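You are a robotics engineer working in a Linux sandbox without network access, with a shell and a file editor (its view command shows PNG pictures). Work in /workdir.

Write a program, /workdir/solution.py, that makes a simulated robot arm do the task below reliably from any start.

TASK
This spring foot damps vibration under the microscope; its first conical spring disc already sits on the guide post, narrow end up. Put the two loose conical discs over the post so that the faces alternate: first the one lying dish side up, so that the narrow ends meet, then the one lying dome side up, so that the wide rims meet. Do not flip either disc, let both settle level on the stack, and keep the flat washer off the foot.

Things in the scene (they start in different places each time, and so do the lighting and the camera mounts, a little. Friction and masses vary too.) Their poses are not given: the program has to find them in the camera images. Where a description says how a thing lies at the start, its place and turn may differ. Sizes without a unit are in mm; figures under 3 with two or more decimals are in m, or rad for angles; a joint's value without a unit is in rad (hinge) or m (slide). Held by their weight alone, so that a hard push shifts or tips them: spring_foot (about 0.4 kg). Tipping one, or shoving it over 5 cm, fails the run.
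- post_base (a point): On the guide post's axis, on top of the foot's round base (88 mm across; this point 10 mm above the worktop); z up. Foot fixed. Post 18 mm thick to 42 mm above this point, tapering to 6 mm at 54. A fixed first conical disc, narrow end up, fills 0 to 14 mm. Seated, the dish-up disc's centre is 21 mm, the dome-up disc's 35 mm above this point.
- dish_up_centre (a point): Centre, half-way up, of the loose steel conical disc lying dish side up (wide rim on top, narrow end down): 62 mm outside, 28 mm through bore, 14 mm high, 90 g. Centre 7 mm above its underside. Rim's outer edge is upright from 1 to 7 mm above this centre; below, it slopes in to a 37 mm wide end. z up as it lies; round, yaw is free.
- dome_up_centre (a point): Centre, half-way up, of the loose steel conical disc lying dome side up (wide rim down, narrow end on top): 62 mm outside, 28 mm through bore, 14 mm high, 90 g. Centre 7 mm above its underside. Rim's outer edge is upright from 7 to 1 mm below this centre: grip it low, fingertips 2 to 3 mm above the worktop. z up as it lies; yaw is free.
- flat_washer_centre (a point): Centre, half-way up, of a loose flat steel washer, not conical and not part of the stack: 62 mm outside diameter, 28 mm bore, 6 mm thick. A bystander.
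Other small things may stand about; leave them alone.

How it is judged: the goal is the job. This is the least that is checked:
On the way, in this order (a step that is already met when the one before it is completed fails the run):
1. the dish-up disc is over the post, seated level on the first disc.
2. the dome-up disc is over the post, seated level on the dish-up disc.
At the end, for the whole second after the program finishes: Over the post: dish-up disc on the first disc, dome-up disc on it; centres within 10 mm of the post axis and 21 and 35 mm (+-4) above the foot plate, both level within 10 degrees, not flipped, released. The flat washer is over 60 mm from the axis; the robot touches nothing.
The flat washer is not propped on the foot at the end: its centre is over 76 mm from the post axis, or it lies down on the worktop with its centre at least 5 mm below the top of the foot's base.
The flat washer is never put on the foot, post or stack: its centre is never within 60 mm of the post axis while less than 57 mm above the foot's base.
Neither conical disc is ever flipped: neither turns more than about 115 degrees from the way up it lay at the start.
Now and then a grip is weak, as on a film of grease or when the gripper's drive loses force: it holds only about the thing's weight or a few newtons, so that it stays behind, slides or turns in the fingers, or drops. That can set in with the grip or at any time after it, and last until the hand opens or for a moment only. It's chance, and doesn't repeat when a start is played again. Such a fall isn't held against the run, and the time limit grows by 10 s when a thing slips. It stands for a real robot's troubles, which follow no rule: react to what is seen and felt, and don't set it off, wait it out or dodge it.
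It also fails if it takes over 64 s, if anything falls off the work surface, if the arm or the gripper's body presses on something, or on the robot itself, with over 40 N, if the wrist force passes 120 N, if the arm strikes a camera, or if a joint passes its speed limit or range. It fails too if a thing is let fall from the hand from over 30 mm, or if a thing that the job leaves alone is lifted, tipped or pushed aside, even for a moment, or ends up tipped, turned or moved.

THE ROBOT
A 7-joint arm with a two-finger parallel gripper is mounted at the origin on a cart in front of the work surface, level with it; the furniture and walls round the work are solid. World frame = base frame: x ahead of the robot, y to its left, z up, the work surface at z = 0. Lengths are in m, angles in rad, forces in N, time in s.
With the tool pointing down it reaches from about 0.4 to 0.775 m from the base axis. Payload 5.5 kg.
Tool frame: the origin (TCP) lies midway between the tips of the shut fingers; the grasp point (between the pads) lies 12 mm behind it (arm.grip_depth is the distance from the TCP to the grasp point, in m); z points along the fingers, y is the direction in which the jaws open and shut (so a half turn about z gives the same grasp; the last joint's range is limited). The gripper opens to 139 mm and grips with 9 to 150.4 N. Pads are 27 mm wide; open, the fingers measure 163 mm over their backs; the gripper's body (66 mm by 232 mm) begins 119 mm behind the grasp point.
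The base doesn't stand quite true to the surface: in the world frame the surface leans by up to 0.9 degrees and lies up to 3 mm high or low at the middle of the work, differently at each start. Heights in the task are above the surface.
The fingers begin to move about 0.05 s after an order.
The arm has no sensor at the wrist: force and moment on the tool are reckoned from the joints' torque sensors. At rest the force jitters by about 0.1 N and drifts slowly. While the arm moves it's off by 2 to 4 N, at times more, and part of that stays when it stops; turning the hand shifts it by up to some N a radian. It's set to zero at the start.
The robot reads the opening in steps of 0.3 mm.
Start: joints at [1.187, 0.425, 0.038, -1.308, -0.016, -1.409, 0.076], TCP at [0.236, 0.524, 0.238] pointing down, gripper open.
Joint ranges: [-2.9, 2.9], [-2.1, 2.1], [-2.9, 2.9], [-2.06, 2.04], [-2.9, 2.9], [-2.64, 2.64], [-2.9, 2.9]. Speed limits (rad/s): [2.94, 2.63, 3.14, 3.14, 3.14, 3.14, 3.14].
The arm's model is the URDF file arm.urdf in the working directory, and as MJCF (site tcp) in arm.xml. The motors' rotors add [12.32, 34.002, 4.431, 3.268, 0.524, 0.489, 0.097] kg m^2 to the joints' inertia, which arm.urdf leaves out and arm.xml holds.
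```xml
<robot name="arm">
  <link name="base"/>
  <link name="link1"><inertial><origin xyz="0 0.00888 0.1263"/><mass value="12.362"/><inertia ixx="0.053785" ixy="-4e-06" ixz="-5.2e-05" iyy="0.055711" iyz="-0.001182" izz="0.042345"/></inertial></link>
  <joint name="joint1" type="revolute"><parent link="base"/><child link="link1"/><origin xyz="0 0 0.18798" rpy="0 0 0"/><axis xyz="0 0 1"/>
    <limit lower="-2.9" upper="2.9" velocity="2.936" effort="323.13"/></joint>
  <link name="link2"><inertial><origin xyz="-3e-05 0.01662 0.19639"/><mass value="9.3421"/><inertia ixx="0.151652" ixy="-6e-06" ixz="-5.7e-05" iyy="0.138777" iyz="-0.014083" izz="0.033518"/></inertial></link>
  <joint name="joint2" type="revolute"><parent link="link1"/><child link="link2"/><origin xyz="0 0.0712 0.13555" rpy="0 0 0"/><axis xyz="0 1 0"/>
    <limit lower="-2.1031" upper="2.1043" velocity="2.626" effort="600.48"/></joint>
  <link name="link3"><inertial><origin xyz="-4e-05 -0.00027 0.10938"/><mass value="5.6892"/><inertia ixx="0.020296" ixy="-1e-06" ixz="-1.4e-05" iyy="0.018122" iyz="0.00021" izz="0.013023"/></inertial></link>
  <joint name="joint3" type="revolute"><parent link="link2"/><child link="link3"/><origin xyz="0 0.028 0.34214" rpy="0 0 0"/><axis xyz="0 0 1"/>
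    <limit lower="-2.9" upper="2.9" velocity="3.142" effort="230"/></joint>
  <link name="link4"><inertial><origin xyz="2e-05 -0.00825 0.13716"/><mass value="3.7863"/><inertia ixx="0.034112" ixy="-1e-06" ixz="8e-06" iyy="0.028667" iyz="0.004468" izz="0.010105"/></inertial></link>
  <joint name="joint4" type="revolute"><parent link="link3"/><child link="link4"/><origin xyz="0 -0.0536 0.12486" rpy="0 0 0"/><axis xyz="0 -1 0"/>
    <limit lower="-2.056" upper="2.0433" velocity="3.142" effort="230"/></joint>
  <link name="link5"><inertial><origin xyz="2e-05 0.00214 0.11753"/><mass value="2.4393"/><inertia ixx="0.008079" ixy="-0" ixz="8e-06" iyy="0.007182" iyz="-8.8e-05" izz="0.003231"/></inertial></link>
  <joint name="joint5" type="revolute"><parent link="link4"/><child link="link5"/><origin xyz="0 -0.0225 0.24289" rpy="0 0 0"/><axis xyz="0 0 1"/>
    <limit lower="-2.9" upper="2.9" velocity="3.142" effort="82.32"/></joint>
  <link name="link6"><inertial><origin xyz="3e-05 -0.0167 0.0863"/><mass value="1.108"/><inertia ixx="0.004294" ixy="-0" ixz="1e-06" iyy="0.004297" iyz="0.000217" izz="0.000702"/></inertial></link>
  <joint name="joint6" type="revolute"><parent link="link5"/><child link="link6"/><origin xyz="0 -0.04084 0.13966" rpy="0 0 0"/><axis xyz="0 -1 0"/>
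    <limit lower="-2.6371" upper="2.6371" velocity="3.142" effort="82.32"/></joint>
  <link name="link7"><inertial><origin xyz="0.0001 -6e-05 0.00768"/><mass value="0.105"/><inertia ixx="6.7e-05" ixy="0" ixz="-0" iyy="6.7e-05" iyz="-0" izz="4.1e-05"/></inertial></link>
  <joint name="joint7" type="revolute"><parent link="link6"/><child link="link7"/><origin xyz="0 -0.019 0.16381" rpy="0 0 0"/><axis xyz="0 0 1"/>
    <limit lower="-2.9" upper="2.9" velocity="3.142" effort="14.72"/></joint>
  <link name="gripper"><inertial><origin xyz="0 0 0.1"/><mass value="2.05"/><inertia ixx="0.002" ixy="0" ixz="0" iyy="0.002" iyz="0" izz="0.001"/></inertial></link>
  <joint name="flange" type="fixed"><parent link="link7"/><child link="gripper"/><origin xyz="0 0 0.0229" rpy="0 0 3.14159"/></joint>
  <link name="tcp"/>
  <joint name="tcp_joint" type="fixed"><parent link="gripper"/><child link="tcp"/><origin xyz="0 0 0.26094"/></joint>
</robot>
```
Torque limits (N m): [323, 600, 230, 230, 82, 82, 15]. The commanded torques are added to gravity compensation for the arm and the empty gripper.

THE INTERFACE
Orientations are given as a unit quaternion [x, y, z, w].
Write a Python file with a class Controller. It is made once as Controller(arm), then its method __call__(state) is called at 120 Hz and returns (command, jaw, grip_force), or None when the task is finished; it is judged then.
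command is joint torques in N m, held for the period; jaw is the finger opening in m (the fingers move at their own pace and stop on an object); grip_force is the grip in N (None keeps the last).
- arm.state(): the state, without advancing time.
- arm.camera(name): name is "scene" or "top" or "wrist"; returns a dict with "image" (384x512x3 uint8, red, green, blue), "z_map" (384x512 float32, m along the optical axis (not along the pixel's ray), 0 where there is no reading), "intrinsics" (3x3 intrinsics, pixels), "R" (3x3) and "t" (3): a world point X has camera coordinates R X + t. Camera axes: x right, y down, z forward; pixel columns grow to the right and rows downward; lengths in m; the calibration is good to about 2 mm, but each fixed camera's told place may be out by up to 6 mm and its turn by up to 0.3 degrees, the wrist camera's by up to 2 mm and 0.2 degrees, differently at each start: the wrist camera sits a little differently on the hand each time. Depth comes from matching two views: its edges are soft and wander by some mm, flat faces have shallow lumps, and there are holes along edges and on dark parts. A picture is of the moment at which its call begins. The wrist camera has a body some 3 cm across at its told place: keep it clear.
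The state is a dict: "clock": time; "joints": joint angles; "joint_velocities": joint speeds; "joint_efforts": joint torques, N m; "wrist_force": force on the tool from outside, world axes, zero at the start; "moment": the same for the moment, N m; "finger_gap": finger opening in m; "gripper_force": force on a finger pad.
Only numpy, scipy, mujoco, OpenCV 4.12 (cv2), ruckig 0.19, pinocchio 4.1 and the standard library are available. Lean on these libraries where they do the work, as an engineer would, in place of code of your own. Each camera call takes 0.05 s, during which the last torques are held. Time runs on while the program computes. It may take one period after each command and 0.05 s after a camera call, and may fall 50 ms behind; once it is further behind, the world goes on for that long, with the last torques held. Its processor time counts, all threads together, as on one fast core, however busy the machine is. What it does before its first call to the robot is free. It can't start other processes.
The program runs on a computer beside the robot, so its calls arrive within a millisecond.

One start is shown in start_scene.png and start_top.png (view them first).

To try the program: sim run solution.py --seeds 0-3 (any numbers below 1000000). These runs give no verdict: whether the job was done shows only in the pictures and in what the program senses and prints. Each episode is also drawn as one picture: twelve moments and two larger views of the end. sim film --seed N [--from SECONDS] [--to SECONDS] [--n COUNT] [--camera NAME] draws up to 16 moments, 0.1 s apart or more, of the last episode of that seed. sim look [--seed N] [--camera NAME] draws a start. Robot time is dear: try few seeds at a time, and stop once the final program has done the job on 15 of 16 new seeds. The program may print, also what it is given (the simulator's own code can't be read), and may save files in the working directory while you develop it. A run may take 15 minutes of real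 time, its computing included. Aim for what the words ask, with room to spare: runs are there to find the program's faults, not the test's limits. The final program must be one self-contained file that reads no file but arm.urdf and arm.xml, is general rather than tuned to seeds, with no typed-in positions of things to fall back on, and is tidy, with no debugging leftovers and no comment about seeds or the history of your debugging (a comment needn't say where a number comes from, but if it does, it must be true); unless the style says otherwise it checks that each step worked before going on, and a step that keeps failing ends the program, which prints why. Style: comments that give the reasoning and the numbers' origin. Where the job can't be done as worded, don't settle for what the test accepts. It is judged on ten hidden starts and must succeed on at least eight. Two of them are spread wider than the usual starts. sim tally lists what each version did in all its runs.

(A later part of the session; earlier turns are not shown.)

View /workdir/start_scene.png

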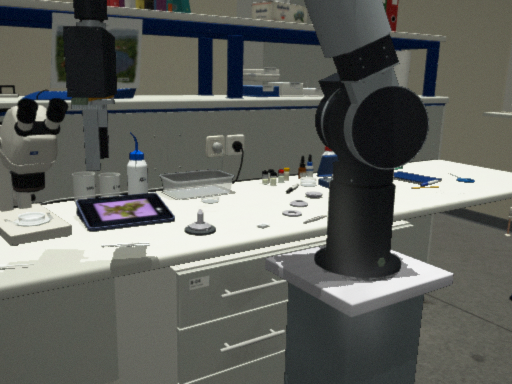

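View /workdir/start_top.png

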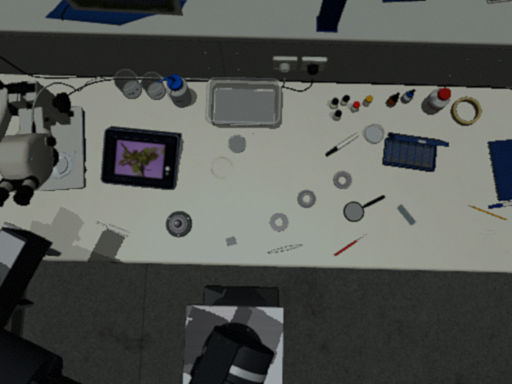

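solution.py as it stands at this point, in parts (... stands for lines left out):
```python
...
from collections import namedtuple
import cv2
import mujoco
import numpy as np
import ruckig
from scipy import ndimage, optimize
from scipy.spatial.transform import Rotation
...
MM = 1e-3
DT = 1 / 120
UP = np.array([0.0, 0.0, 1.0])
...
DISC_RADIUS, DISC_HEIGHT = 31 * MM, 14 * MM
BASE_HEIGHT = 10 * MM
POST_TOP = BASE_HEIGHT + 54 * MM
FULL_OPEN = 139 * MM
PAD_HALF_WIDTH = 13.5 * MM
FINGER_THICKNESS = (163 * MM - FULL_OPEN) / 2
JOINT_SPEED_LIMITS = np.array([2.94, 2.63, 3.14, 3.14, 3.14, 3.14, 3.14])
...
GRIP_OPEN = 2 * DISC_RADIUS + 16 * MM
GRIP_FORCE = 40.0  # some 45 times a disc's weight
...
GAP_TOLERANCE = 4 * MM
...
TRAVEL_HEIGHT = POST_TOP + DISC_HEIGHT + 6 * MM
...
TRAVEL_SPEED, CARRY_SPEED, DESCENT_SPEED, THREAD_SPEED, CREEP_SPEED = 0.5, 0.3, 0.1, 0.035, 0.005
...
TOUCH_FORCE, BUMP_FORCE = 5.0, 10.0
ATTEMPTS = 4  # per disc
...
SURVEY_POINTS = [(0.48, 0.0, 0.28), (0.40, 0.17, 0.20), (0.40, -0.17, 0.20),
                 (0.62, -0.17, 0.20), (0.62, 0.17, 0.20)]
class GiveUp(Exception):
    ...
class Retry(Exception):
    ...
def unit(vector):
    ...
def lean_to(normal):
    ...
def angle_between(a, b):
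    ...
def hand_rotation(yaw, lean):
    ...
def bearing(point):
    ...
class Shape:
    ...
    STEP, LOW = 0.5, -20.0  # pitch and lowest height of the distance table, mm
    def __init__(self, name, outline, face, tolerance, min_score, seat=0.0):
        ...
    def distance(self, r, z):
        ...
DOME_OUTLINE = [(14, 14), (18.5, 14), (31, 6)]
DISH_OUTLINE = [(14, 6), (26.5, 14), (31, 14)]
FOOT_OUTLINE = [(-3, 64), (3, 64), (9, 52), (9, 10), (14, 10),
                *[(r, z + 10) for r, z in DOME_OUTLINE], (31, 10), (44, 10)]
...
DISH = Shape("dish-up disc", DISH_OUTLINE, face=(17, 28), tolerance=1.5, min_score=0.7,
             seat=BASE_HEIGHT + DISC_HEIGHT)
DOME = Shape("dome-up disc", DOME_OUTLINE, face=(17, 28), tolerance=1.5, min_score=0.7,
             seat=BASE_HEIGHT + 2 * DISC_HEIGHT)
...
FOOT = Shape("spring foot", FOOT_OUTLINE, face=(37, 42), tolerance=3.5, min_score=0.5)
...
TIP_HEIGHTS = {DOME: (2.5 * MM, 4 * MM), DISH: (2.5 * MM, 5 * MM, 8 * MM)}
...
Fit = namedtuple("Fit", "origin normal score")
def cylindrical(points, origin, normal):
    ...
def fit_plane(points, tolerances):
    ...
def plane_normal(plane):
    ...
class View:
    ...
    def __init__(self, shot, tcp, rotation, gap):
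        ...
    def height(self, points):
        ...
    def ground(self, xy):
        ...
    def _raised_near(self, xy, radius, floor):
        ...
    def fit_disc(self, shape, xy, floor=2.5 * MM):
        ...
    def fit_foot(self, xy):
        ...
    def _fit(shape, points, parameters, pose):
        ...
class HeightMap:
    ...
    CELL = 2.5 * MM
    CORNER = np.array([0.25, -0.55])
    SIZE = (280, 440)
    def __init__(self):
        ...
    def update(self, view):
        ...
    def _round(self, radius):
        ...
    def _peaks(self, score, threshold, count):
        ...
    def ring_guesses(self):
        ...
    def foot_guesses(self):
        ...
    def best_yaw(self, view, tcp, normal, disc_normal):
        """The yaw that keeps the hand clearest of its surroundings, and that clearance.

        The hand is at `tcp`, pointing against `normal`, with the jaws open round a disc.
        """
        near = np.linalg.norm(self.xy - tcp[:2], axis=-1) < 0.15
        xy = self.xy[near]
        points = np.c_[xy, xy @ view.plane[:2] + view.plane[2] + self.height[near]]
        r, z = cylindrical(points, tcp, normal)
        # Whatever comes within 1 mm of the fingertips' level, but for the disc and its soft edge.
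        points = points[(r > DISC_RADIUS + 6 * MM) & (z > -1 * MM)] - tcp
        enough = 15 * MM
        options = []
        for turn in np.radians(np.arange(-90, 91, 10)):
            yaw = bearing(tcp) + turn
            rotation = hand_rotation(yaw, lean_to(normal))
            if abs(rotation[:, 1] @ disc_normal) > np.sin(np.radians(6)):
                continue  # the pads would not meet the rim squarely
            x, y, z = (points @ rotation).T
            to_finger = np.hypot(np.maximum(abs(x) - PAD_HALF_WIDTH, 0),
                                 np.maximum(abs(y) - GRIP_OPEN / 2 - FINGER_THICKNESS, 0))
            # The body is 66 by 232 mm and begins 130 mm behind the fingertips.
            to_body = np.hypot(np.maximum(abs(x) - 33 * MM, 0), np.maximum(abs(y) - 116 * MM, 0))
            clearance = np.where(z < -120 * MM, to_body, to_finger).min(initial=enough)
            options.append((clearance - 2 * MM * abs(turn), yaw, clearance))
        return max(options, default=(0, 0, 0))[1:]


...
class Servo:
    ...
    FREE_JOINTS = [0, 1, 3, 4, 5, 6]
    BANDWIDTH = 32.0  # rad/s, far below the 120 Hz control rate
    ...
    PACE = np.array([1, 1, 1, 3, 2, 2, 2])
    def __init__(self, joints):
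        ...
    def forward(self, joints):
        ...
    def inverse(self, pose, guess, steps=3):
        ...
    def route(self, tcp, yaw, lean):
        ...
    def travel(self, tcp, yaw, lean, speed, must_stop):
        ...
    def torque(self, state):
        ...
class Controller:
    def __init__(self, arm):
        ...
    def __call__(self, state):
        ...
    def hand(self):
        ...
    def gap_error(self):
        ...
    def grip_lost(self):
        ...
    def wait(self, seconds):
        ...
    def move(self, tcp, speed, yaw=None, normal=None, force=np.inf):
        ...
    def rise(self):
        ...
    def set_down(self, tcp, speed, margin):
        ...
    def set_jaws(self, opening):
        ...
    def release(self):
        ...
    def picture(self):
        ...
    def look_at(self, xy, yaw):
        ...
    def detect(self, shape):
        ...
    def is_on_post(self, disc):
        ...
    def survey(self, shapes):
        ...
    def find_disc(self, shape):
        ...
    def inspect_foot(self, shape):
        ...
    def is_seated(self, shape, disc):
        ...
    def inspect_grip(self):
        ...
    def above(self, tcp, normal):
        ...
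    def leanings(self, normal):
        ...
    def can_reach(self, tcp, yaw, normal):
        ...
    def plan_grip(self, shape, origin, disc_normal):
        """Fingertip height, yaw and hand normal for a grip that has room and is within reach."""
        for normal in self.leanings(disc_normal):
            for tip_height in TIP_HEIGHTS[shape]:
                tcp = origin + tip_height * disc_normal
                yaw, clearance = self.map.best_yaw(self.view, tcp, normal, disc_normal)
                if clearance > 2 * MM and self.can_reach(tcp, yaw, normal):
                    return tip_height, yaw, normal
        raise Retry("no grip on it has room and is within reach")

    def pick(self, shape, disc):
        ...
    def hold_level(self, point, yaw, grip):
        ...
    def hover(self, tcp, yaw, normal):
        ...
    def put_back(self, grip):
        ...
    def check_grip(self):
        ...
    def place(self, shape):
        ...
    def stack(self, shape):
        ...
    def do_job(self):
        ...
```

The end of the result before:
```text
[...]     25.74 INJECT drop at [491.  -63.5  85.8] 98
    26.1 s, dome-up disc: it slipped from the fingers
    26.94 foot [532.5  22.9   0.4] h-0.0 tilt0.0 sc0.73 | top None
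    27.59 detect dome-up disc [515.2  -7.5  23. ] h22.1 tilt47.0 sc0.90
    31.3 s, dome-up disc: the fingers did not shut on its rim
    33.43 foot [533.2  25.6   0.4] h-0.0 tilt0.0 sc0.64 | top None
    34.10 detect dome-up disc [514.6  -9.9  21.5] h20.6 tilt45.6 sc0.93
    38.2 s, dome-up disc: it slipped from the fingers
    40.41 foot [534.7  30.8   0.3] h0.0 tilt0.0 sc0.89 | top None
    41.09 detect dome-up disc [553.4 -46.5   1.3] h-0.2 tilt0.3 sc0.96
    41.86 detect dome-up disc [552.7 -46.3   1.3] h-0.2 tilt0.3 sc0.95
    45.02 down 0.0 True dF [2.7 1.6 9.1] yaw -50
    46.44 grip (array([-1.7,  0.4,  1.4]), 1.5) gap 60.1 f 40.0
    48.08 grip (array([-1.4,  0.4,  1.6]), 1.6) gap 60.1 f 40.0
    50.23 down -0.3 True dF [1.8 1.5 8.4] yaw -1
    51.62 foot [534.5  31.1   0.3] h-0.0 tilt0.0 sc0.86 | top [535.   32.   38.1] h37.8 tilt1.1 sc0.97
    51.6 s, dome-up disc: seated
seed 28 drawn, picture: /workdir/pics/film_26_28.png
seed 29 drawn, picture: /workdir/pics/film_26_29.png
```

```bash
cd /workdir; sim film --seed 29 --from 30.4 --to 31.5 --n 12 --camera wrist; python3 - <<'E'
import numpy as np,glob
np.set_printoptions(precision=1,suppress=True,linewidth=200)
fs=sorted(glob.glob('logs/*.npy'));L=np.load(fs[-1])
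for a,b,st in((30.5,31.4,4),(37.1,38.3,4)):
    print()
    for l in L[(L[:,0]>a)&(L[:,0]<b)][::st]:print('%.2f'%l[0],l[1:4]*1e3,l[7:10],round(l[10]*1e3,1),round(l[11],1))
import pickle,solution as S
V=pickle.load(open(sorted(glob.glob('logs/*.pkl'))[-1],'rb'));m=S.HeightMap()
np.set_printoptions(precision=2)
sv=S.Servo(L[0,12:])
for t in(30.9,37.7): print(sv.forward(L[np.searchsorted(L[:,0],t),12:])[1])
for a in V:
    if a[3]<.07: continue
    v=S.View(*a);m.update(v)
    for xy in m.ring_guesses():
        f=v.fit_disc(S.DOME,xy)
        if f and f.normal[2]<.9: print(f.origin*1e3,f.normal,f.score)
E
ls -t pics | head -1
```

View /workdir/pics/part_3_29.png

```text
picture: /workdir/pics/part_3_29.png

30.51 [511.5 -13.7  33.4] [ 3.1 -2.1  3.7] 78.1 0.0
30.54 [511.7 -13.2  32.4] [ 2.5 -2.5  3.7] 78.1 0.0
30.57 [512.  -12.6  31.4] [ 1.8 -2.1  3.6] 78.1 0.0
30.61 [512.3 -12.2  30.3] [ 2.1 -2.6  3.2] 78.1 0.0
30.64 [512.6 -11.7  29.3] [ 2.  -2.3  3.9] 78.1 0.0
30.68 [512.9 -11.2  28.3] [ 2.  -2.4  3.5] 78.1 0.0
30.71 [513.2 -10.8  27.3] [ 2.  -2.2  3.6] 78.1 0.0
30.74 [513.5 -10.3  26.3] [ 2.  -1.9  3.5] 78.1 0.0
30.77 [513.8  -9.8  25.2] [ 2.2 -2.4  3.7] 78.1 0.0
30.81 [514.   -9.3  24.2] [ 2.2 -2.   2.7] 78.1 0.0
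30.84 [514.2  -9.   23.7] [ 2.5 -1.8  1.8] 78.1 0.0
30.88 [514.2  -9.1  23.6] [ 2.  -3.1  3.5] 78.1 0.0
30.91 [514.2  -9.   23.6] [ 1.7 -2.3  2.9] 78.1 0.0
30.94 [514.2  -9.1  23.6] [ 2.  -2.4  3.3] 78.1 0.0
30.98 [514.2  -9.   23.6] [ 1.6 -2.4  3. ] 78.1 0.0
31.01 [514.2  -9.   23.6] [ 2.  -2.7  3.2] 78.1 0.0
31.04 [514.2  -9.   23.6] [ 2.1 -2.5  3. ] 77.0 0.0
31.07 [514.2  -9.   23.6] [ 2.2 -2.5  3. ] 71.5 0.0
31.11 [514.2  -9.   23.6] [ 2.  -2.6  3.1] 64.2 0.0
31.14 [514.2  -9.   23.7] [-3.8 -1.5 17.7] 56.0 36.3
31.18 [514.5  -8.9  23.7] [ 3.1 -4.  11.9] 53.5 35.3
31.21 [514.6  -8.9  23.8] [ 2.3 -4.1 12.1] 53.2 35.2
31.24 [514.6  -8.9  23.8] [ 2.2 -4.3 12.6] 53.2 35.4
31.27 [514.6  -8.9  23.8] [ 2.1 -4.4 12.5] 53.2 35.4
31.31 [514.6  -8.9  23.8] [ 2.1 -4.5 12.4] 53.2 35.4
31.34 [514.6  -8.9  23.8] [ 2.2 -4.4 12.4] 53.2 35.4
31.38 [514.6  -8.9  23.8] [ 2.1 -4.5 12.6] 53.2 35.4

37.11 [511.1 -17.   33.5] [ 2.3 -1.2  4.8] 78.1 0.0
37.14 [511.3 -16.5  32.4] [ 2.  -0.9  4.9] 78.1 0.0
37.17 [511.6 -16.   31.4] [ 2.3 -1.2  5.1] 78.1 0.0
37.21 [511.8 -15.5  30.4] [ 2.5 -1.3  5.4] 78.1 0.0
37.24 [512.1 -15.   29.4] [ 2.5 -0.9  5.2] 78.1 0.0
37.27 [512.3 -14.5  28.4] [ 2.4 -0.7  5.1] 78.1 0.0
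37.31 [512.6 -14.   27.3] [ 1.7 -0.4  5.2] 78.1 0.0
37.34 [512.8 -13.5  26.3] [ 1.9 -0.7  5.3] 78.1 0.0
37.38 [513.1 -13.   25.3] [ 1.8 -0.1  5. ] 78.1 0.0
37.41 [513.4 -12.5  24.3] [ 1.4 -0.3  4.9] 78.1 0.0
37.44 [513.6 -12.   23.2] [ 1.6 -0.1  5.2] 78.1 0.0
37.48 [513.8 -11.6  22.4] [1.9 0.7 4.5] 78.1 0.0
37.51 [513.8 -11.5  22.2] [1.9 0.  5.5] 78.1 0.0
37.54 [513.8 -11.5  22.2] [1.6 0.1 5.8] 78.1 0.0
37.58 [513.8 -11.5  22.2] [ 1.7 -0.2  6. ] 78.1 0.0
37.61 [513.8 -11.5  22.2] [1.4 0.1 5.9] 78.1 0.0
37.64 [513.8 -11.5  22.2] [1.4 0.1 6. ] 78.1 0.0
37.67 [513.8 -11.4  22.2] [1.3 0.2 5.7] 78.1 0.0
37.71 [513.8 -11.5  22.2] [ 1.6 -0.3  5.7] 74.5 0.0
37.74 [513.8 -11.5  22.2] [ 1.9 -0.   5.7] 68.0 0.0
37.77 [513.8 -11.5  22.2] [-0.6  1.1  7.4] 60.1 28.9
37.81 [513.9 -11.5  22.2] [ 1.8 -1.3 10.5] 58.7 35.0
37.84 [513.9 -11.4  22.2] [ 1.3 -1.2  9.9] 58.4 34.8
37.88 [513.9 -11.4  22.2] [ 1.3 -0.9  9.9] 58.4 34.8
37.91 [513.9 -11.4  22.2] [ 1.1 -1.1  9.8] 58.4 34.8
37.94 [513.9 -11.4  22.2] [ 1.1 -1.  10. ] 58.4 34.8
37.98 [513.9 -11.4  22.2] [ 1.2 -1.1  9.9] 58.4 34.8
38.01 [513.9 -11.4  22.2] [ 1.2 -1.1  9.2] 58.4 34.8
38.04 [514.1 -11.5  22.7] [-0.2 -0.5  9.2] 57.9 33.7
38.08 [514.5 -11.6  24.3] [ 2.  -1.5  7.1] 51.6 35.1
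38.11 [514.6 -11.7  27.6] [-1.  -2.3 10.2] 43.1 18.1
38.14 [514.7 -11.7  32.3] [ 5.9 -1.9  8.1] 24.0 5.5
38.17 [514.7 -11.7  34.5] [0.1 1.5 9.9] 15.0 0.2
38.21 [514.3 -11.7  34.1] [0.6 0.4 0.5] 19.4 0.0
38.24 [514.2 -11.6  34.3] [2.2 0.  3.7] 26.5 0.0
38.27 [514.1 -11.5  34.4] [2.1 0.1 4.3] 34.9 0.0
[[ 0.71  0.65  0.26]
 [ 0.53 -0.74  0.42]
 [ 0.46 -0.16 -0.87]]
[[ 0.6   0.77  0.22]
 [ 0.64 -0.63  0.44]
 [ 0.47 -0.12 -0.87]]
[515.83  -7.5   22.71] [-0.37 -0.64  0.68] 0.907182320441989
[515.18  -7.5   22.97] [-0.37 -0.62  0.69] 0.9039010466222646
[514.73  -9.97  21.82] [-0.31 -0.62  0.72] 0.8895833333333333
[514.63  -9.88  21.51] [-0.31 -0.63  0.71] 0.9251141552511416
part_3_29.png
```

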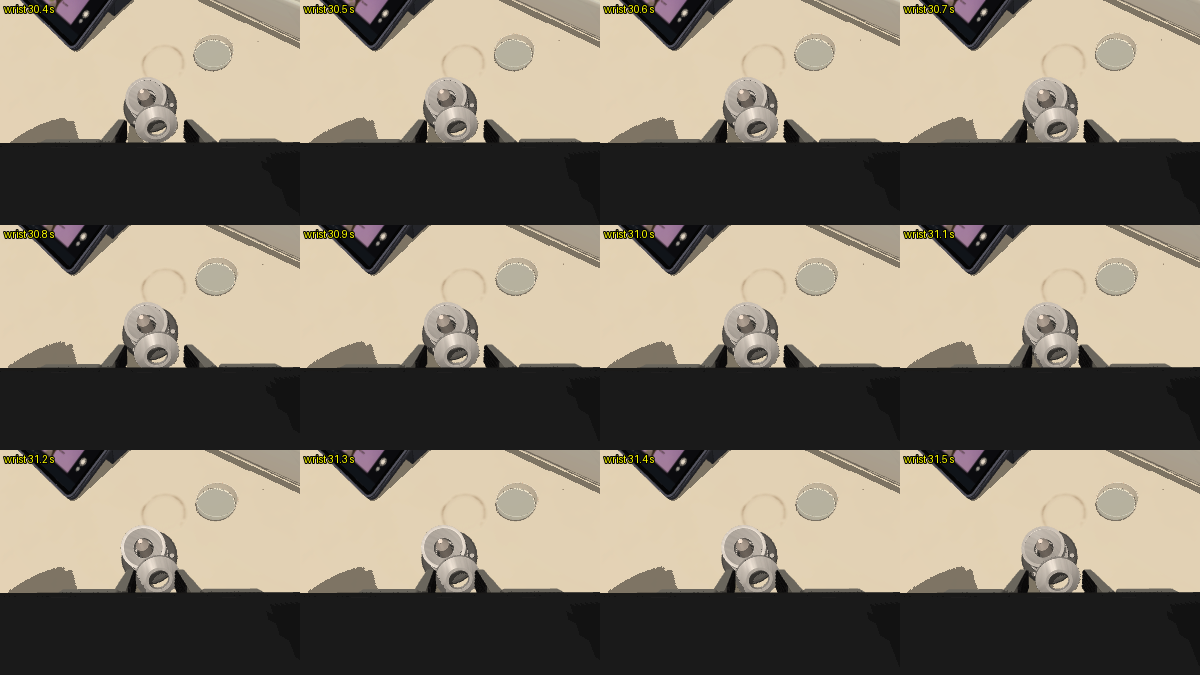

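```bash
cd /workdir; python3 - <<'E'
s=open('solution.py').read()
def R(a,b):
    global s
    assert s.count(a)==1,a
    s=s.replace(a,b)
R("np.arange(-90, 91, 10)","np.arange(-90, 91, 5)")
R("> np.sin(np.radians(6)):\n                continue  # the pads would not meet the rim squarely","> np.sin(np.radians(2)):\n                continue  # one fingertip would ride over 1 mm higher on the rim")
R('''        for normal in self.leanings(disc_normal):
            for tip_height in TIP_HEIGHTS[shape]:
''','''        tip_heights = TIP_HEIGHTS[shape]
        if angle_between(disc_normal, self.view.normal) > np.radians(20):
            # A disc propped up on something leaves room to reach past its whole rim.
            tip_heights = (-3 * MM, 0.0, *tip_heights)
        for normal in self.leanings(disc_normal):
            for tip_height in tip_heights:
''')
open('solution.py','w').write(s)
E
(cat solution.py logtail.py; echo "DROP=(0.062,0.10)"; cat faulttail.py) > fault1.py; (cat solution.py logtail.py; echo "DROP=(0.09,0.092)"; cat faulttail.py) > fault2.py; sim run fault1.py --seeds 29; sim run fault2.py --seeds 30-31
```

```text
seed 29: ran (39.5 s)
  peaks (forces smoothed over 0.04 s; joint_speed as a share of its limit): {'wrist_N': 12.46, 'joint_speed': 0.6}
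  printed:
    1.82 detect spring foot [533.7  23.8   0.3] h0.0 tilt0.0 sc0.97
    1.86 detect dish-up disc [ 673.9 -133.5    2.9] h0.1 tilt0.8 sc0.83
    1.90 detect dome-up disc [ 460.5 -132.     2.2] h-0.4 tilt2.1 sc0.88
    2.95 foot [534.   23.9   0.4] h-0.0 tilt0.0 sc1.00 | top None
    4.03 detect dish-up disc [ 672.5 -132.     2.7] h-0.2 tilt0.9 sc0.96
    6.81 down -1.0 True dF [1.8 2.  6.9] yaw 0
    8.23 grip (array([-0.6,  0.4,  1.5]), 1.2) gap 60.6 f 32.5
    8.88 INJECT drop at [574.5 -20.2  84.9] 60
    9.2 s, dish-up disc: it slipped from the fingers
    10.11 foot [533.6  24.5   0.4] h0.0 tilt0.0 sc1.00 | top None
    10.56 detect dish-up disc [594.7 -36.5   1.1] h-0.3 tilt0.8 sc0.93
    11.41 detect dish-up disc [594.3 -36.2   1.3] h-0.0 tilt0.8 sc0.96
    14.08 down 0.0 True dF [ 2.9  1.8 11.3] yaw -10
    15.51 grip (array([-1.2, -0. ,  1.4]), 1.1) gap 61.2 f 26.4
    16.35 grip (array([-1.1,  0.1,  1.4]), 1.2) gap 61.2 f 26.4
    19.52 down -4.0 False dF [2.3 1.3 4.9] yaw -0
    20.98 foot [533.1  24.9   0.4] h0.0 tilt0.0 sc0.99 | top [534.4  25.   24.4] h24.0 tilt0.4 sc0.96
    21.0 s, dish-up disc: seated
    21.98 detect dome-up disc [ 459.6 -130.4    2.5] h-0.3 tilt0.9 sc0.96
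    24.65 down -0.0 True dF [ 2.2  2.2 12.8] yaw 0
    26.08 grip (array([-0.4,  0.3,  1.5]), 1.7) gap 60.1 f 40.0
    26.48 INJECT drop at [490.6 -63.7  85.8] 98
    26.8 s, dome-up disc: it slipped from the fingers
    27.68 foot [532.1  22.8   0.4] h-0.0 tilt0.0 sc0.69 | top None
    28.32 detect dome-up disc [515.9  -7.   22.9] h22.0 tilt48.0 sc0.93
    33.10 grip (array([-2. , -0. , -3.2]), 19.5) gap 60.6 f 40.0
    34.86 grip (array([-2. , -0. , -3.3]), 18.9) gap 60.6 f 40.0
    36.56 down 4.2 True dF [ 3.2  1.8 16.5] yaw 0
    38.20 foot [533.2  23.9   0.4] h-0.0 tilt0.0 sc0.85 | top [530.6  27.   38.3] h37.9 tilt0.7 sc0.96
    38.2 s, dome-up disc: seated
seed 29 drawn, picture: /workdir/pics/film_27_29.png
1 run
seed 30: ran (46.64 s)
  peaks (forces smoothed over 0.04 s; joint_speed as a share of its limit): {'wrist_N': 16.74, 'joint_speed': 0.55}
  printed:
    1.82 detect spring foot [463.   14.8  -1.9] h0.0 tilt0.0 sc0.98
    1.85 detect dish-up disc [582.   24.9  -0.9] h-0.4 tilt1.5 sc0.89
    1.88 detect dome-up disc [ 578.7 -336.3    1. ] h-0.7 tilt1.8 sc0.86
    2.95 foot [462.6  15.   -2.2] h0.0 tilt0.0 sc1.00 | top None
    4.00 detect dish-up disc [581.7  25.   -1.2] h-0.2 tilt0.4 sc0.95
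    6.66 down -0.0 True dF [ 1.8  1.3 10.6] yaw 0
    8.08 grip (array([-1.1, -0.2,  2.7]), 1.1) gap 60.9 f 40.0
    8.38 INJECT drop at [552.   22.8  82.8] 90
    8.7 s, dish-up disc: it slipped from the fingers
    9.76 foot [462.5  14.9  -2.2] h0.0 tilt0.0 sc0.99 | top None
    10.56 detect dish-up disc [543.2  19.8  -1.4] h-0.1 tilt0.3 sc0.96
    11.29 detect dish-up disc [542.8  19.8  -1.5] h-0.1 tilt0.7 sc0.94
    13.94 down 0.0 True dF [ 1.4  2.  10. ] yaw -0
    15.37 grip (array([-0.8,  0.2,  2.7]), 1.4) gap 60.9 f 40.0
    16.31 grip (array([-0.8, -0.2,  2.8]), 0.9) gap 60.9 f 40.0
    18.82 down -0.4 True dF [2.  2.2 8.4] yaw 0
    20.25 foot [461.7  14.5  -2.2] h0.0 tilt0.0 sc1.00 | top [463.   15.1  21.7] h23.9 tilt0.5 sc0.95
    20.2 s, dish-up disc: seated
    21.62 detect dome-up disc [ 578.4 -335.2    1.3] h-0.2 tilt0.4 sc0.96
    24.19 down 0.0 True dF [ 1.4  2.1 11.6] yaw 0
    25.1 s, dome-up disc: it slipped from the fingers
    27.32 foot [461.6  14.6  -2.2] h0.0 tilt0.0 sc0.99 | top None
    28.68 detect dome-up disc [ 578.5 -335.1    1.3] h-0.2 tilt0.5 sc0.96
    31.28 down 0.0 True dF [1.3 2.1 9.9] yaw 0
    32.73 grip (array([-0.8,  0. ,  2.9]), 2.1) gap 60.1 f 40.0
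    33.80 INJECT drop at [490.  -71.2  82.4] 90
    34.1 s, dome-up disc: it slipped from the fingers
    35.05 foot [462.9  13.   -2.2] h0.0 tilt0.0 sc0.63 | top None
    35.65 detect dome-up disc [474.9 -16.9  20.7] h22.6 tilt50.6 sc0.94
    40.30 grip (array([-0.3,  0. , -3.2]), 20.9) gap 60.6 f 40.0
    42.25 grip (array([-0.3, -0.1, -3.3]), 20.8) gap 60.6 f 40.0
    43.88 down 3.1 True dF [ 1.8  2.3 16.5] yaw 0
    45.34 foot [462.4  14.5  -2.2] h0.0 tilt0.0 sc0.83 | top [461.9  13.5  35.5] h37.7 tilt2.4 sc0.96
    45.3 s, dome-up disc: seated
seed 31: ran (38.97 s)
  peaks (forces smoothed over 0.04 s; joint_speed as a share of its limit): {'wrist_N': 11.39, 'joint_speed': 0.41}
  printed:
    1.82 detect spring foot [515.  -56.7   1.3] h0.0 tilt0.0 sc0.99
    1.87 detect dish-up disc [ 682.  -125.4    3.4] h-0.3 tilt1.4 sc0.88
    1.91 detect dome-up disc [ 529.2 -227.4    1. ] h-0.3 tilt1.2 sc0.86
    2.97 foot [515.5 -55.8   1.3] h0.0 tilt0.0 sc1.00 | top None
    4.03 detect dish-up disc [ 679.9 -122.3    3.2] h-0.3 tilt0.7 sc0.96
    6.67 down -0.3 True dF [1.6 2.1 8.6] yaw -0
    8.09 grip (array([-0.7,  1.7,  2.4]), 0.9) gap 60.6 f 40.0
    8.53 INJECT drop at [597.6 -89.   86.1] 88
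    8.9 s, dish-up disc: it slipped from the fingers
    9.79 foot [513.7 -55.4   1.3] h0.0 tilt0.0 sc1.00 | top None
    10.44 detect dish-up disc [595.4 -89.3   2.2] h-0.2 tilt0.5 sc0.96
    11.31 detect dish-up disc [595.  -88.7   2.1] h-0.3 tilt0.6 sc0.95
    13.93 down 0.2 True dF [2.3 2.  8.4] yaw 0
    15.36 grip (array([-1.3,  1.9,  2.5]), 0.5) gap 60.6 f 40.0
    16.32 grip (array([-1. ,  2.3,  2.4]), 0.9) gap 60.6 f 40.0
    18.79 down -0.1 True dF [3.9 2.7 9.3] yaw -0
    20.23 foot [513.5 -55.1   1.3] h0.0 tilt0.0 sc0.99 | top [514.4 -55.8  25. ] h23.7 tilt0.2 sc0.96
    20.2 s, dish-up disc: seated
    21.21 detect dome-up disc [ 528.3 -224.9    0.6] h0.0 tilt0.5 sc0.96
    23.87 down -0.0 True dF [ 1.6  2.  11.3] yaw 0
    25.29 grip (array([-0.8,  2. ,  2.1]), 0.6) gap 60.1 f 40.0
    25.71 INJECT drop at [ 520.6 -145.4   84.8] 91
    26.0 s, dome-up disc: it slipped from the fingers
    26.95 foot [513.6 -54.9   1.3] h0.0 tilt0.0 sc0.73 | top None
    27.54 detect dome-up disc [515.  -92.6  24.9] h23.7 tilt52.6 sc0.93
    32.22 grip (array([-0.4,  1.9, -2.1]), 24.1) gap 60.9 f 40.0
    34.27 grip (array([-0.9,  1.8, -2.1]), 23.2) gap 60.9 f 40.0
    36.21 down 1.3 True dF [ 4.   1.4 12.8] yaw -0
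    37.67 foot [513.7 -54.7   1.3] h0.0 tilt0.0 sc0.92 | top [513.4 -55.5  39.3] h38.0 tilt0.9 sc0.98
    37.7 s, dome-up disc: seated
seed 30 drawn, picture: /workdir/pics/film_29_30.png
seed 31 drawn, picture: /workdir/pics/film_29_31.png
2 run
```

```bash
cd /workdir; sed -n 1,125p solution.py; echo ...; sed -n '/^class Controller/,$p' solution.py; awk 'length>110{print FILENAME": "FNR": "length}' solution.py; python3 -m pyflakes solution.py
```

```text
"""Stack two conical spring discs on the spring foot's post: dish-up first, then dome-up.

Everything is found in the wrist camera's depth picture. The fixed cameras' depth has lumps
as high as a disc, and in some light the steel has the colour of the worktop. The foot and
the discs are solids of revolution, so each is located by fitting its cross-section to the
points seen. The held disc and the post are measured by that one camera with the hand at one
yaw, so the camera's mounting error drops out of their alignment.

The job is a generator, stepped once per control period. Units are m, rad, N and s; "height"
is above the worktop, and a thing's "origin" is on its axis, in the plane of its underside.
"""
from collections import namedtuple

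import cv2
import mujoco
import numpy as np
import ruckig
from scipy import ndimage, optimize
from scipy.spatial.transform import Rotation

cv2.setNumThreads(1)
MM = 1e-3
DT = 1 / 120
UP = np.array([0.0, 0.0, 1.0])

# Sizes from the task.
DISC_RADIUS, DISC_HEIGHT = 31 * MM, 14 * MM
BASE_HEIGHT = 10 * MM
POST_TOP = BASE_HEIGHT + 54 * MM
FULL_OPEN = 139 * MM
PAD_HALF_WIDTH = 13.5 * MM
FINGER_THICKNESS = (163 * MM - FULL_OPEN) / 2
JOINT_SPEED_LIMITS = np.array([2.94, 2.63, 3.14, 3.14, 3.14, 3.14, 3.14])

# 8 mm spare on each side: twice what the camera's mounting error and the fit add up to.
GRIP_OPEN = 2 * DISC_RADIUS + 16 * MM
GRIP_FORCE = 40.0  # some 45 times a disc's weight
# The pads give, so a gripped 62 mm disc reads 60 to 61 mm. Much further off, it is not on its rim.
GAP_TOLERANCE = 4 * MM
# A dish-up disc can slide until it hangs 14 mm below the fingertips; 6 mm more clears the post.
TRAVEL_HEIGHT = POST_TOP + DISC_HEIGHT + 6 * MM

# Speeds. The arm is heavy (meeting the worktop at 10 mm/s peaks at 30 N), so contact is only
# sought at a creep.
TRAVEL_SPEED, CARRY_SPEED, DESCENT_SPEED, THREAD_SPEED, CREEP_SPEED = 0.5, 0.3, 0.1, 0.035, 0.005
# Rises in upward force that count as contact. The force reading is up to 4 N off in motion.
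TOUCH_FORCE, BUMP_FORCE = 5.0, 10.0

ATTEMPTS = 4  # per disc
# TCP places from which the wrist camera covers the reach: most of it from the first, then
# its corners more closely.
SURVEY_POINTS = [(0.48, 0.0, 0.28), (0.40, 0.17, 0.20), (0.40, -0.17, 0.20),
                 (0.62, -0.17, 0.20), (0.62, 0.17, 0.20)]


class GiveUp(Exception):
    """The job cannot be carried on."""


class Retry(Exception):
    """This attempt at a disc failed; look again and start it afresh."""


def unit(vector):
    return vector / np.linalg.norm(vector)


def lean_to(normal):
    """Rotation vector of the shortest turn from the world's z axis to `normal`."""
    axis = np.cross(UP, normal)
    return axis / np.sinc(np.arccos(np.clip(normal[2], -1, 1)) / np.pi)


def angle_between(a, b):
    return np.arccos(np.clip(a @ b, -1, 1))


def hand_rotation(yaw, lean):
    """Tool axes for a hand pointing down at `yaw`, then leant by the rotation vector `lean`."""
    c, s = np.cos(yaw), np.sin(yaw)
    return Rotation.from_rotvec(lean).as_matrix() @ np.array([[c, s, 0], [s, -c, 0], [0, 0, -1]])


def bearing(point):
    """The yaw at which the jaws open across the arm and the camera is on the far side."""
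    return np.arctan2(point[1], point[0])


# ---------------------------------------------------------------------------- perception

class Shape:
    """A solid of revolution, given by its cross-section (radius, height) in mm."""

    STEP, LOW = 0.5, -20.0  # pitch and lowest height of the distance table, mm

    def __init__(self, name, outline, face, tolerance, min_score, seat=0.0):
        self.name = name
        self.face = np.array(face) * MM  # band of radii, clear of soft edges, that judges a fit
        self.tolerance = tolerance * MM  # how near the surface the points in that band must be
        self.min_score = min_score  # the share of them that must be so near
        self.radius = max(r for r, _ in outline) * MM
        self.top = max(z for _, z in outline) * MM
        self.seat = seat  # height of its underside when it is on the stack
        # The walls are carried on downwards, since depth smears each edge towards the ground.
        polygon = np.float32([(outline[0][0], -50), *outline, (outline[-1][0], -50)])
        self.table = MM * np.array([[-cv2.pointPolygonTest(polygon, (r, z), True)
                                     for z in np.arange(self.LOW, 80, self.STEP)]
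                                    for r in np.arange(0, 60, self.STEP)])

    def distance(self, r, z):
        """Signed distance from the surface."""
        index = [r / MM / self.STEP, (z / MM - self.LOW) / self.STEP]
        return ndimage.map_coordinates(self.table, index, order=1, mode="nearest")


# The outlines are the task's sizes. The dish's hollow is taken as parallel to its outer cone,
# which is what the depth pictures show. On the stack each disc adds its height to the base's.
DOME_OUTLINE = [(14, 14), (18.5, 14), (31, 6)]
DISH_OUTLINE = [(14, 6), (26.5, 14), (31, 14)]
FOOT_OUTLINE = [(-3, 64), (3, 64), (9, 52), (9, 10), (14, 10),
                *[(r, z + 10) for r, z in DOME_OUTLINE], (31, 10), (44, 10)]
# A disc's tolerance is twice the depth noise. In close pictures the right disc then scored over
# 0.9, while the other cone, the flat washer and the clutter scored under 0.6.
DISH = Shape("dish-up disc", DISH_OUTLINE, face=(17, 28), tolerance=1.5, min_score=0.7,
             seat=BASE_HEIGHT + DISC_HEIGHT)
...
class Controller:
    def __init__(self, arm):
        self.arm = arm
        self.map = HeightMap()
        self.state = arm.state()
        self.servo = Servo(self.state["joints"])
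        self.jaw = FULL_OPEN
        self.holding = None  # the shape between the fingers
        self.view = None  # the last picture taken with an empty hand
        self.last_seen = {}  # shape -> where to look for it
        self.clear_spot = {}  # shape -> (place, yaw) where it was first gripped on the worktop
        self.post = None  # Fit of the foot
        self.post_yaw = None  # the one yaw at which the post is both measured and served
        self.depth_bias = 0.0  # true height less the camera's, found by touching the worktop
        self.job = self.do_job()

    def __call__(self, state):
        self.state = state
        try:
            next(self.job)
        except StopIteration:
            return None
        return self.servo.torque(state), self.jaw, GRIP_FORCE

    # ---- elementary actions

    def hand(self):
        return self.servo.forward(self.state["joints"])

    def gap_error(self):
        return abs(self.state["finger_gap"] - 2 * DISC_RADIUS)

    def grip_lost(self):
        """Notices a disc gone from the fingers, and opens them before they shut on the post.

        While the pads still press on it the disc has only shifted, and must not be let fall.
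        """
        empty = self.state["gripper_force"] < 1.0 or self.state["finger_gap"] < DISC_HEIGHT / 2
        if self.holding and empty and self.gap_error() > GAP_TOLERANCE:
            self.last_seen[self.holding] = self.hand()[0]
            self.holding, self.jaw = None, GRIP_OPEN
            return True
        return False

    def wait(self, seconds):
        end = self.state["clock"] + seconds
        while self.state["clock"] < end:
            if self.grip_lost():
                raise Retry("it slipped from the fingers")
            yield

    def move(self, tcp, speed, yaw=None, normal=None, force=np.inf):
        """Moves the hand, by default without turning it. Stops when something pushes it up
        by `force`, and then returns True."""
        yaw = self.servo.pose[3] if yaw is None else yaw
        lean = self.servo.pose[4:6] if normal is None else lean_to(normal)
        held, limit = self.holding, self.state["wrist_force"][2] + force
        stopped = yield from self.servo.travel(
            tcp, yaw, lean, speed, lambda: self.grip_lost() or self.state["wrist_force"][2] > limit)
        if held and not self.holding:
            raise Retry("it slipped from the fingers")
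        return stopped

    def rise(self):
        """Straight up from the worktop to travelling height."""
        tcp = self.servo.pose[:3]
        if self.view.height(tcp) < TRAVEL_HEIGHT - 1 * MM:
            yield from self.move(self.above(tcp, self.view.normal), CARRY_SPEED)

    def set_down(self, tcp, speed, margin):
        """Lowers the hand to `margin` above `tcp`, then creeps until it feels contact, at most
        4 mm past `tcp`. Returns how far above `tcp` it ended, and whether it felt contact."""
        up = self.view.normal
        touched = yield from self.move(tcp + margin * up, speed, force=BUMP_FORCE)
        if not touched:
            yield from self.wait(0.05)
            touched = yield from self.move(tcp - 4 * MM * up, CREEP_SPEED, force=TOUCH_FORCE)
        reached = self.hand()[0]
        if touched:  # take the load off at once
            yield from self.move(reached + 0.3 * MM * up, DESCENT_SPEED)
        return (reached - tcp) @ up, touched

    def set_jaws(self, opening):
        self.jaw = opening
        end = self.state["clock"] + 1.5
        while abs(self.state["finger_gap"] - opening) > 2 * MM:
            if self.state["clock"] > end:
                raise GiveUp("the fingers do not open")
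            yield

    def release(self):
        self.holding = None
        yield from self.set_jaws(GRIP_OPEN)
        yield from self.rise()

    # ---- looking

    def picture(self):
        yield from self.wait(0.15)  # torques are frozen during a picture, so come to rest first
        view = View(self.arm.camera("wrist"), *self.hand(), self.state["finger_gap"])
        if not self.holding:
            self.view = view
            self.map.update(view)
        yield
        return view

    def look_at(self, xy, yaw):
        """A close picture from nearly straight above `xy`."""
        # The camera is 69 mm ahead of the TCP. Standing back 40 mm gets the thing clear of
        # the hand in the picture and still leaves near things within reach.
        back = 40 * MM * np.array([np.cos(yaw), np.sin(yaw)])
        self.jaw = FULL_OPEN
        yield from self.move(self.view.ground(xy[:2] - back) + TRAVEL_HEIGHT * UP, TRAVEL_SPEED,
                             yaw, self.view.normal)
        yield from self.picture()

    def detect(self, shape):
        """The best fit of the foot or of a loose disc in the last picture, or None."""
        fits = []
        for xy in self.map.foot_guesses() if shape is FOOT else self.map.ring_guesses():
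            fit = self.view.fit_foot(xy) if shape is FOOT else self.view.fit_disc(shape, xy)
            if fit and (shape is FOOT or not self.is_on_post(fit)):
                fits.append(fit)
            yield  # keep the servo running between fits
        return max(fits, key=lambda fit: fit.score, default=None)

    def is_on_post(self, disc):
        """Whether a fit is of a disc round the post (its bore allows 5 mm, 11 mm at the tip)."""
        foot = self.last_seen.get(FOOT)
        return foot is not None and np.linalg.norm((disc.origin - foot)[:2]) < 14 * MM

    def survey(self, shapes):
        """Looks over the worktop until all of `shapes` have been seen."""
        self.jaw = FULL_OPEN
        missing = list(shapes)
        for point in SURVEY_POINTS:
            yield from self.move(np.array(point), TRAVEL_SPEED, 0.0, UP)
            yield from self.picture()
            for shape in list(missing):
                fit = yield from self.detect(shape)
                if fit:
                    self.last_seen[shape] = fit.origin
                    missing.remove(shape)
            if not missing:
                return
        raise GiveUp("cannot find the " + " or the ".join(shape.name for shape in missing))

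    def find_disc(self, shape):
        """A loose disc's pose, from a picture taken close above it."""
        for _ in range(4):
            aim = self.last_seen[shape]
            yield from self.look_at(aim, bearing(aim))
            disc = yield from self.detect(shape)
            if disc is None:
                yield from self.survey([shape])
                continue
            self.last_seen[shape] = disc.origin
            if np.linalg.norm((disc.origin - aim)[:2]) < 25 * MM:
                return disc
        raise GiveUp(f"cannot get a close view of the {shape.name}")

    def inspect_foot(self, shape):
        """Measures the post afresh; returns the fit of `shape` if it tops the stack, or None."""
        for _ in range(2):
            yield from self.look_at(self.last_seen[FOOT], self.post_yaw)
            self.post = self.view.fit_foot(self.last_seen[FOOT])
            if self.post:
                self.last_seen[FOOT] = self.post.origin
                yield
                disc = self.view.fit_disc(shape, self.post.origin)
                # The fixed first disc is a dome too, but lies lower than any loose one can.
                loose = disc and self.view.height(disc.origin) > BASE_HEIGHT + DISC_HEIGHT / 2
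                return disc if loose and self.is_on_post(disc) else None
            yield from self.survey([FOOT])
        raise GiveUp("cannot get a close view of the spring foot")

    def is_seated(self, shape, disc):
        """Inside the task's 4 mm and 10 degrees, with room for the measurement's error."""
        return (abs(self.view.height(disc.origin) - shape.seat) < 2.5 * MM
                and angle_between(disc.normal, self.view.normal) < np.radians(6))

    def inspect_grip(self):
        """The held disc's origin and normal in the tool frame, or None if it is not seen."""
        view = yield from self.picture()
        tcp, rotation = self.hand()
        disc = view.fit_disc(self.holding, tcp, floor=view.height(tcp) - 25 * MM)
        yield
        return disc and ((disc.origin - tcp) @ rotation, disc.normal @ rotation)

    # ---- handling

    def above(self, tcp, normal):
        """The point at travelling height on the line from `tcp` along `normal`."""
        return tcp + (TRAVEL_HEIGHT - self.view.height(tcp)) / (normal @ self.view.normal) * normal

    def leanings(self, normal):
        """Hand normals from the nearest to `normal` back to upright, to try in turn.

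        A lean costs reach, and at 30 degrees a pad's corner already dips 7 mm.
        """
        upright = lean_to(self.view.normal)
        lean = lean_to(normal) - upright
        for limit in np.radians([30, 20, 10, 0]):
            share = min(1, limit / max(np.linalg.norm(lean), 1e-9))
            yield Rotation.from_rotvec(upright + share * lean).apply(UP)

    def can_reach(self, tcp, yaw, normal):
        """Judged at travelling height, where a leaning hand is furthest out."""
        return self.servo.route(self.above(tcp, normal), yaw, lean_to(normal)) is not None

    def plan_grip(self, shape, origin, disc_normal):
        """Fingertip height, yaw and hand normal for a grip that has room and is within reach."""
        tip_heights = TIP_HEIGHTS[shape]
        if angle_between(disc_normal, self.view.normal) > np.radians(20):
            # A disc propped up on something leaves room to reach past its whole rim.
            tip_heights = (-3 * MM, 0.0, *tip_heights)
        for normal in self.leanings(disc_normal):
            for tip_height in tip_heights:
                tcp = origin + tip_height * disc_normal
                yaw, clearance = self.map.best_yaw(self.view, tcp, normal, disc_normal)
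                if clearance > 2 * MM and self.can_reach(tcp, yaw, normal):
                    return tip_height, yaw, normal
        raise Retry("no grip on it has room and is within reach")

    def pick(self, shape, disc):
        """Grips a disc across its rim, however it lies, and lifts it."""
        view = self.view
        flat = (abs(view.height(disc.origin)) < 2 * MM
                and angle_between(disc.normal, view.normal) < np.radians(4))
        origin, disc_normal = (view.ground(disc.origin), view.normal) if flat else disc[:2]
        tip_height, yaw, normal = self.plan_grip(shape, origin, disc_normal)
        self.jaw = GRIP_OPEN
        yield from self.move(self.above(origin + tip_height * disc_normal, normal), TRAVEL_SPEED, yaw, normal)
        yield from self.set_jaws(GRIP_OPEN)
        origin = origin + self.depth_bias * UP
        if flat:
            # The camera may be 2 mm out, as much as the margin on the dome's 6 mm rim,
            # so the fingertips feel for the worktop.
            height, touched = yield from self.set_down(origin, DESCENT_SPEED, 5 * MM)
            if not touched or height > 5 * MM:
                raise Retry("the fingertips did not meet the worktop where it was seen")
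            self.depth_bias += height
            origin = origin + height * normal
            self.clear_spot.setdefault(shape, (origin, yaw))
        if (yield from self.move(origin + tip_height * disc_normal, THREAD_SPEED, force=BUMP_FORCE)):
            raise Retry("the fingers met something on the way down")

        yield from self.wait(0.1)  # for the servo to make up its last tenths of a millimetre
        self.jaw = 0.0
        yield from self.wait(0.35)  # the fingers' 0.05 s delay, 8 mm of travel, and the squeeze
        if self.gap_error() > GAP_TOLERANCE:
            raise Retry("the fingers did not shut on its rim")
        self.holding = shape
        yield from self.rise()

    def hold_level(self, point, yaw, grip):
        """The TCP and hand normal that put the held disc level with its origin at `point`."""
        offset, disc_normal = grip
        lean = lean_to(self.view.normal)
        if angle_between(disc_normal, -UP) > np.radians(4):  # less is harmless, and partly noise
            lean = lean - lean_to(hand_rotation(yaw, np.zeros(3)) @ disc_normal)
        for normal in self.leanings(Rotation.from_rotvec(lean).apply(UP)):
            tcp = point - hand_rotation(yaw, lean_to(normal)) @ offset
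            if self.can_reach(tcp, yaw, normal):
                break
        return tcp, normal

    def hover(self, tcp, yaw, normal):
        """Carries the disc to straight above `tcp`."""
        yield from self.move(self.above(tcp, self.view.normal), CARRY_SPEED, yaw, normal)

    def put_back(self, grip):
        """Sets the held disc down where it first lay, so that it can be gripped afresh."""
        spot, yaw = self.clear_spot.get(self.holding, (self.last_seen[self.holding], self.servo.pose[3]))
        self.last_seen[self.holding] = spot
        tcp, normal = self.hold_level(spot, yaw, grip) if grip else (spot, self.view.normal)
        yield from self.rise()
        yield from self.hover(tcp, yaw, normal)
        yield from self.set_down(tcp, THREAD_SPEED, 8 * MM)  # a leaning pad's corner lands early
        yield from self.release()

    def check_grip(self):
        """Returns the held disc's pose in the hand, or puts it back if it hangs badly."""
        grip = yield from self.inspect_grip()
        if grip is None or angle_between(grip[1], -UP) > np.radians(25):
            yield from self.put_back(grip)
            raise Retry("it does not sit properly in the fingers")
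        return grip

    def place(self, shape):
        """Threads the held disc down the post until it rests on the stack, and lets go."""
        seat = self.post.origin + shape.seat * self.post.normal
        # Measured after the lift, and again over the post since it may shift on the way.
        for _ in range(2):
            grip = yield from self.check_grip()
            tcp, normal = self.hold_level(seat, self.post_yaw, grip)
            yield from self.hover(tcp, self.post_yaw, normal)
        # Feeling nothing is no fault: in a weak grip the disc rides up in the fingers.
        height, _ = yield from self.set_down(tcp, THREAD_SPEED, 2.5 * MM)
        if height > 8 * MM:
            yield from self.put_back(grip)
            raise Retry("it would not go down the post")
        yield from self.release()

    def stack(self, shape):
        """Gets one disc seated, as confirmed by the camera."""
        on_post = None
        for _ in range(ATTEMPTS):
            try:
                yield from self.pick(shape, on_post or (yield from self.find_disc(shape)))
                yield from self.place(shape)
            except Retry as trouble:
                print(f"{self.state['clock']:.1f} s, {shape.name}: {trouble}")
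                yield from self.release()
            # Even after a slip: the disc may have dropped over the post or knocked the foot.
            on_post = yield from self.inspect_foot(shape)
            if on_post and self.is_seated(shape, on_post):
                print(f"{self.state['clock']:.1f} s, {shape.name}: seated")
                return
        raise GiveUp(f"the {shape.name} is not seated after {ATTEMPTS} attempts")

    def do_job(self):
        try:
            yield from self.survey([FOOT, DISH, DOME])
            lowest = self.last_seen[FOOT] + (DISH.seat + TIP_HEIGHTS[DISH][0]) * self.view.normal
            self.post_yaw, _ = self.map.best_yaw(self.view, lowest, self.view.normal, self.view.normal)
            yield from self.inspect_foot(DISH)
            for shape in (DISH, DOME):
                yield from self.stack(shape)
        except GiveUp as reason:
            print(f"Stopping: {reason}")
solution.py: 213: 113
solution.py: 259: 111
```

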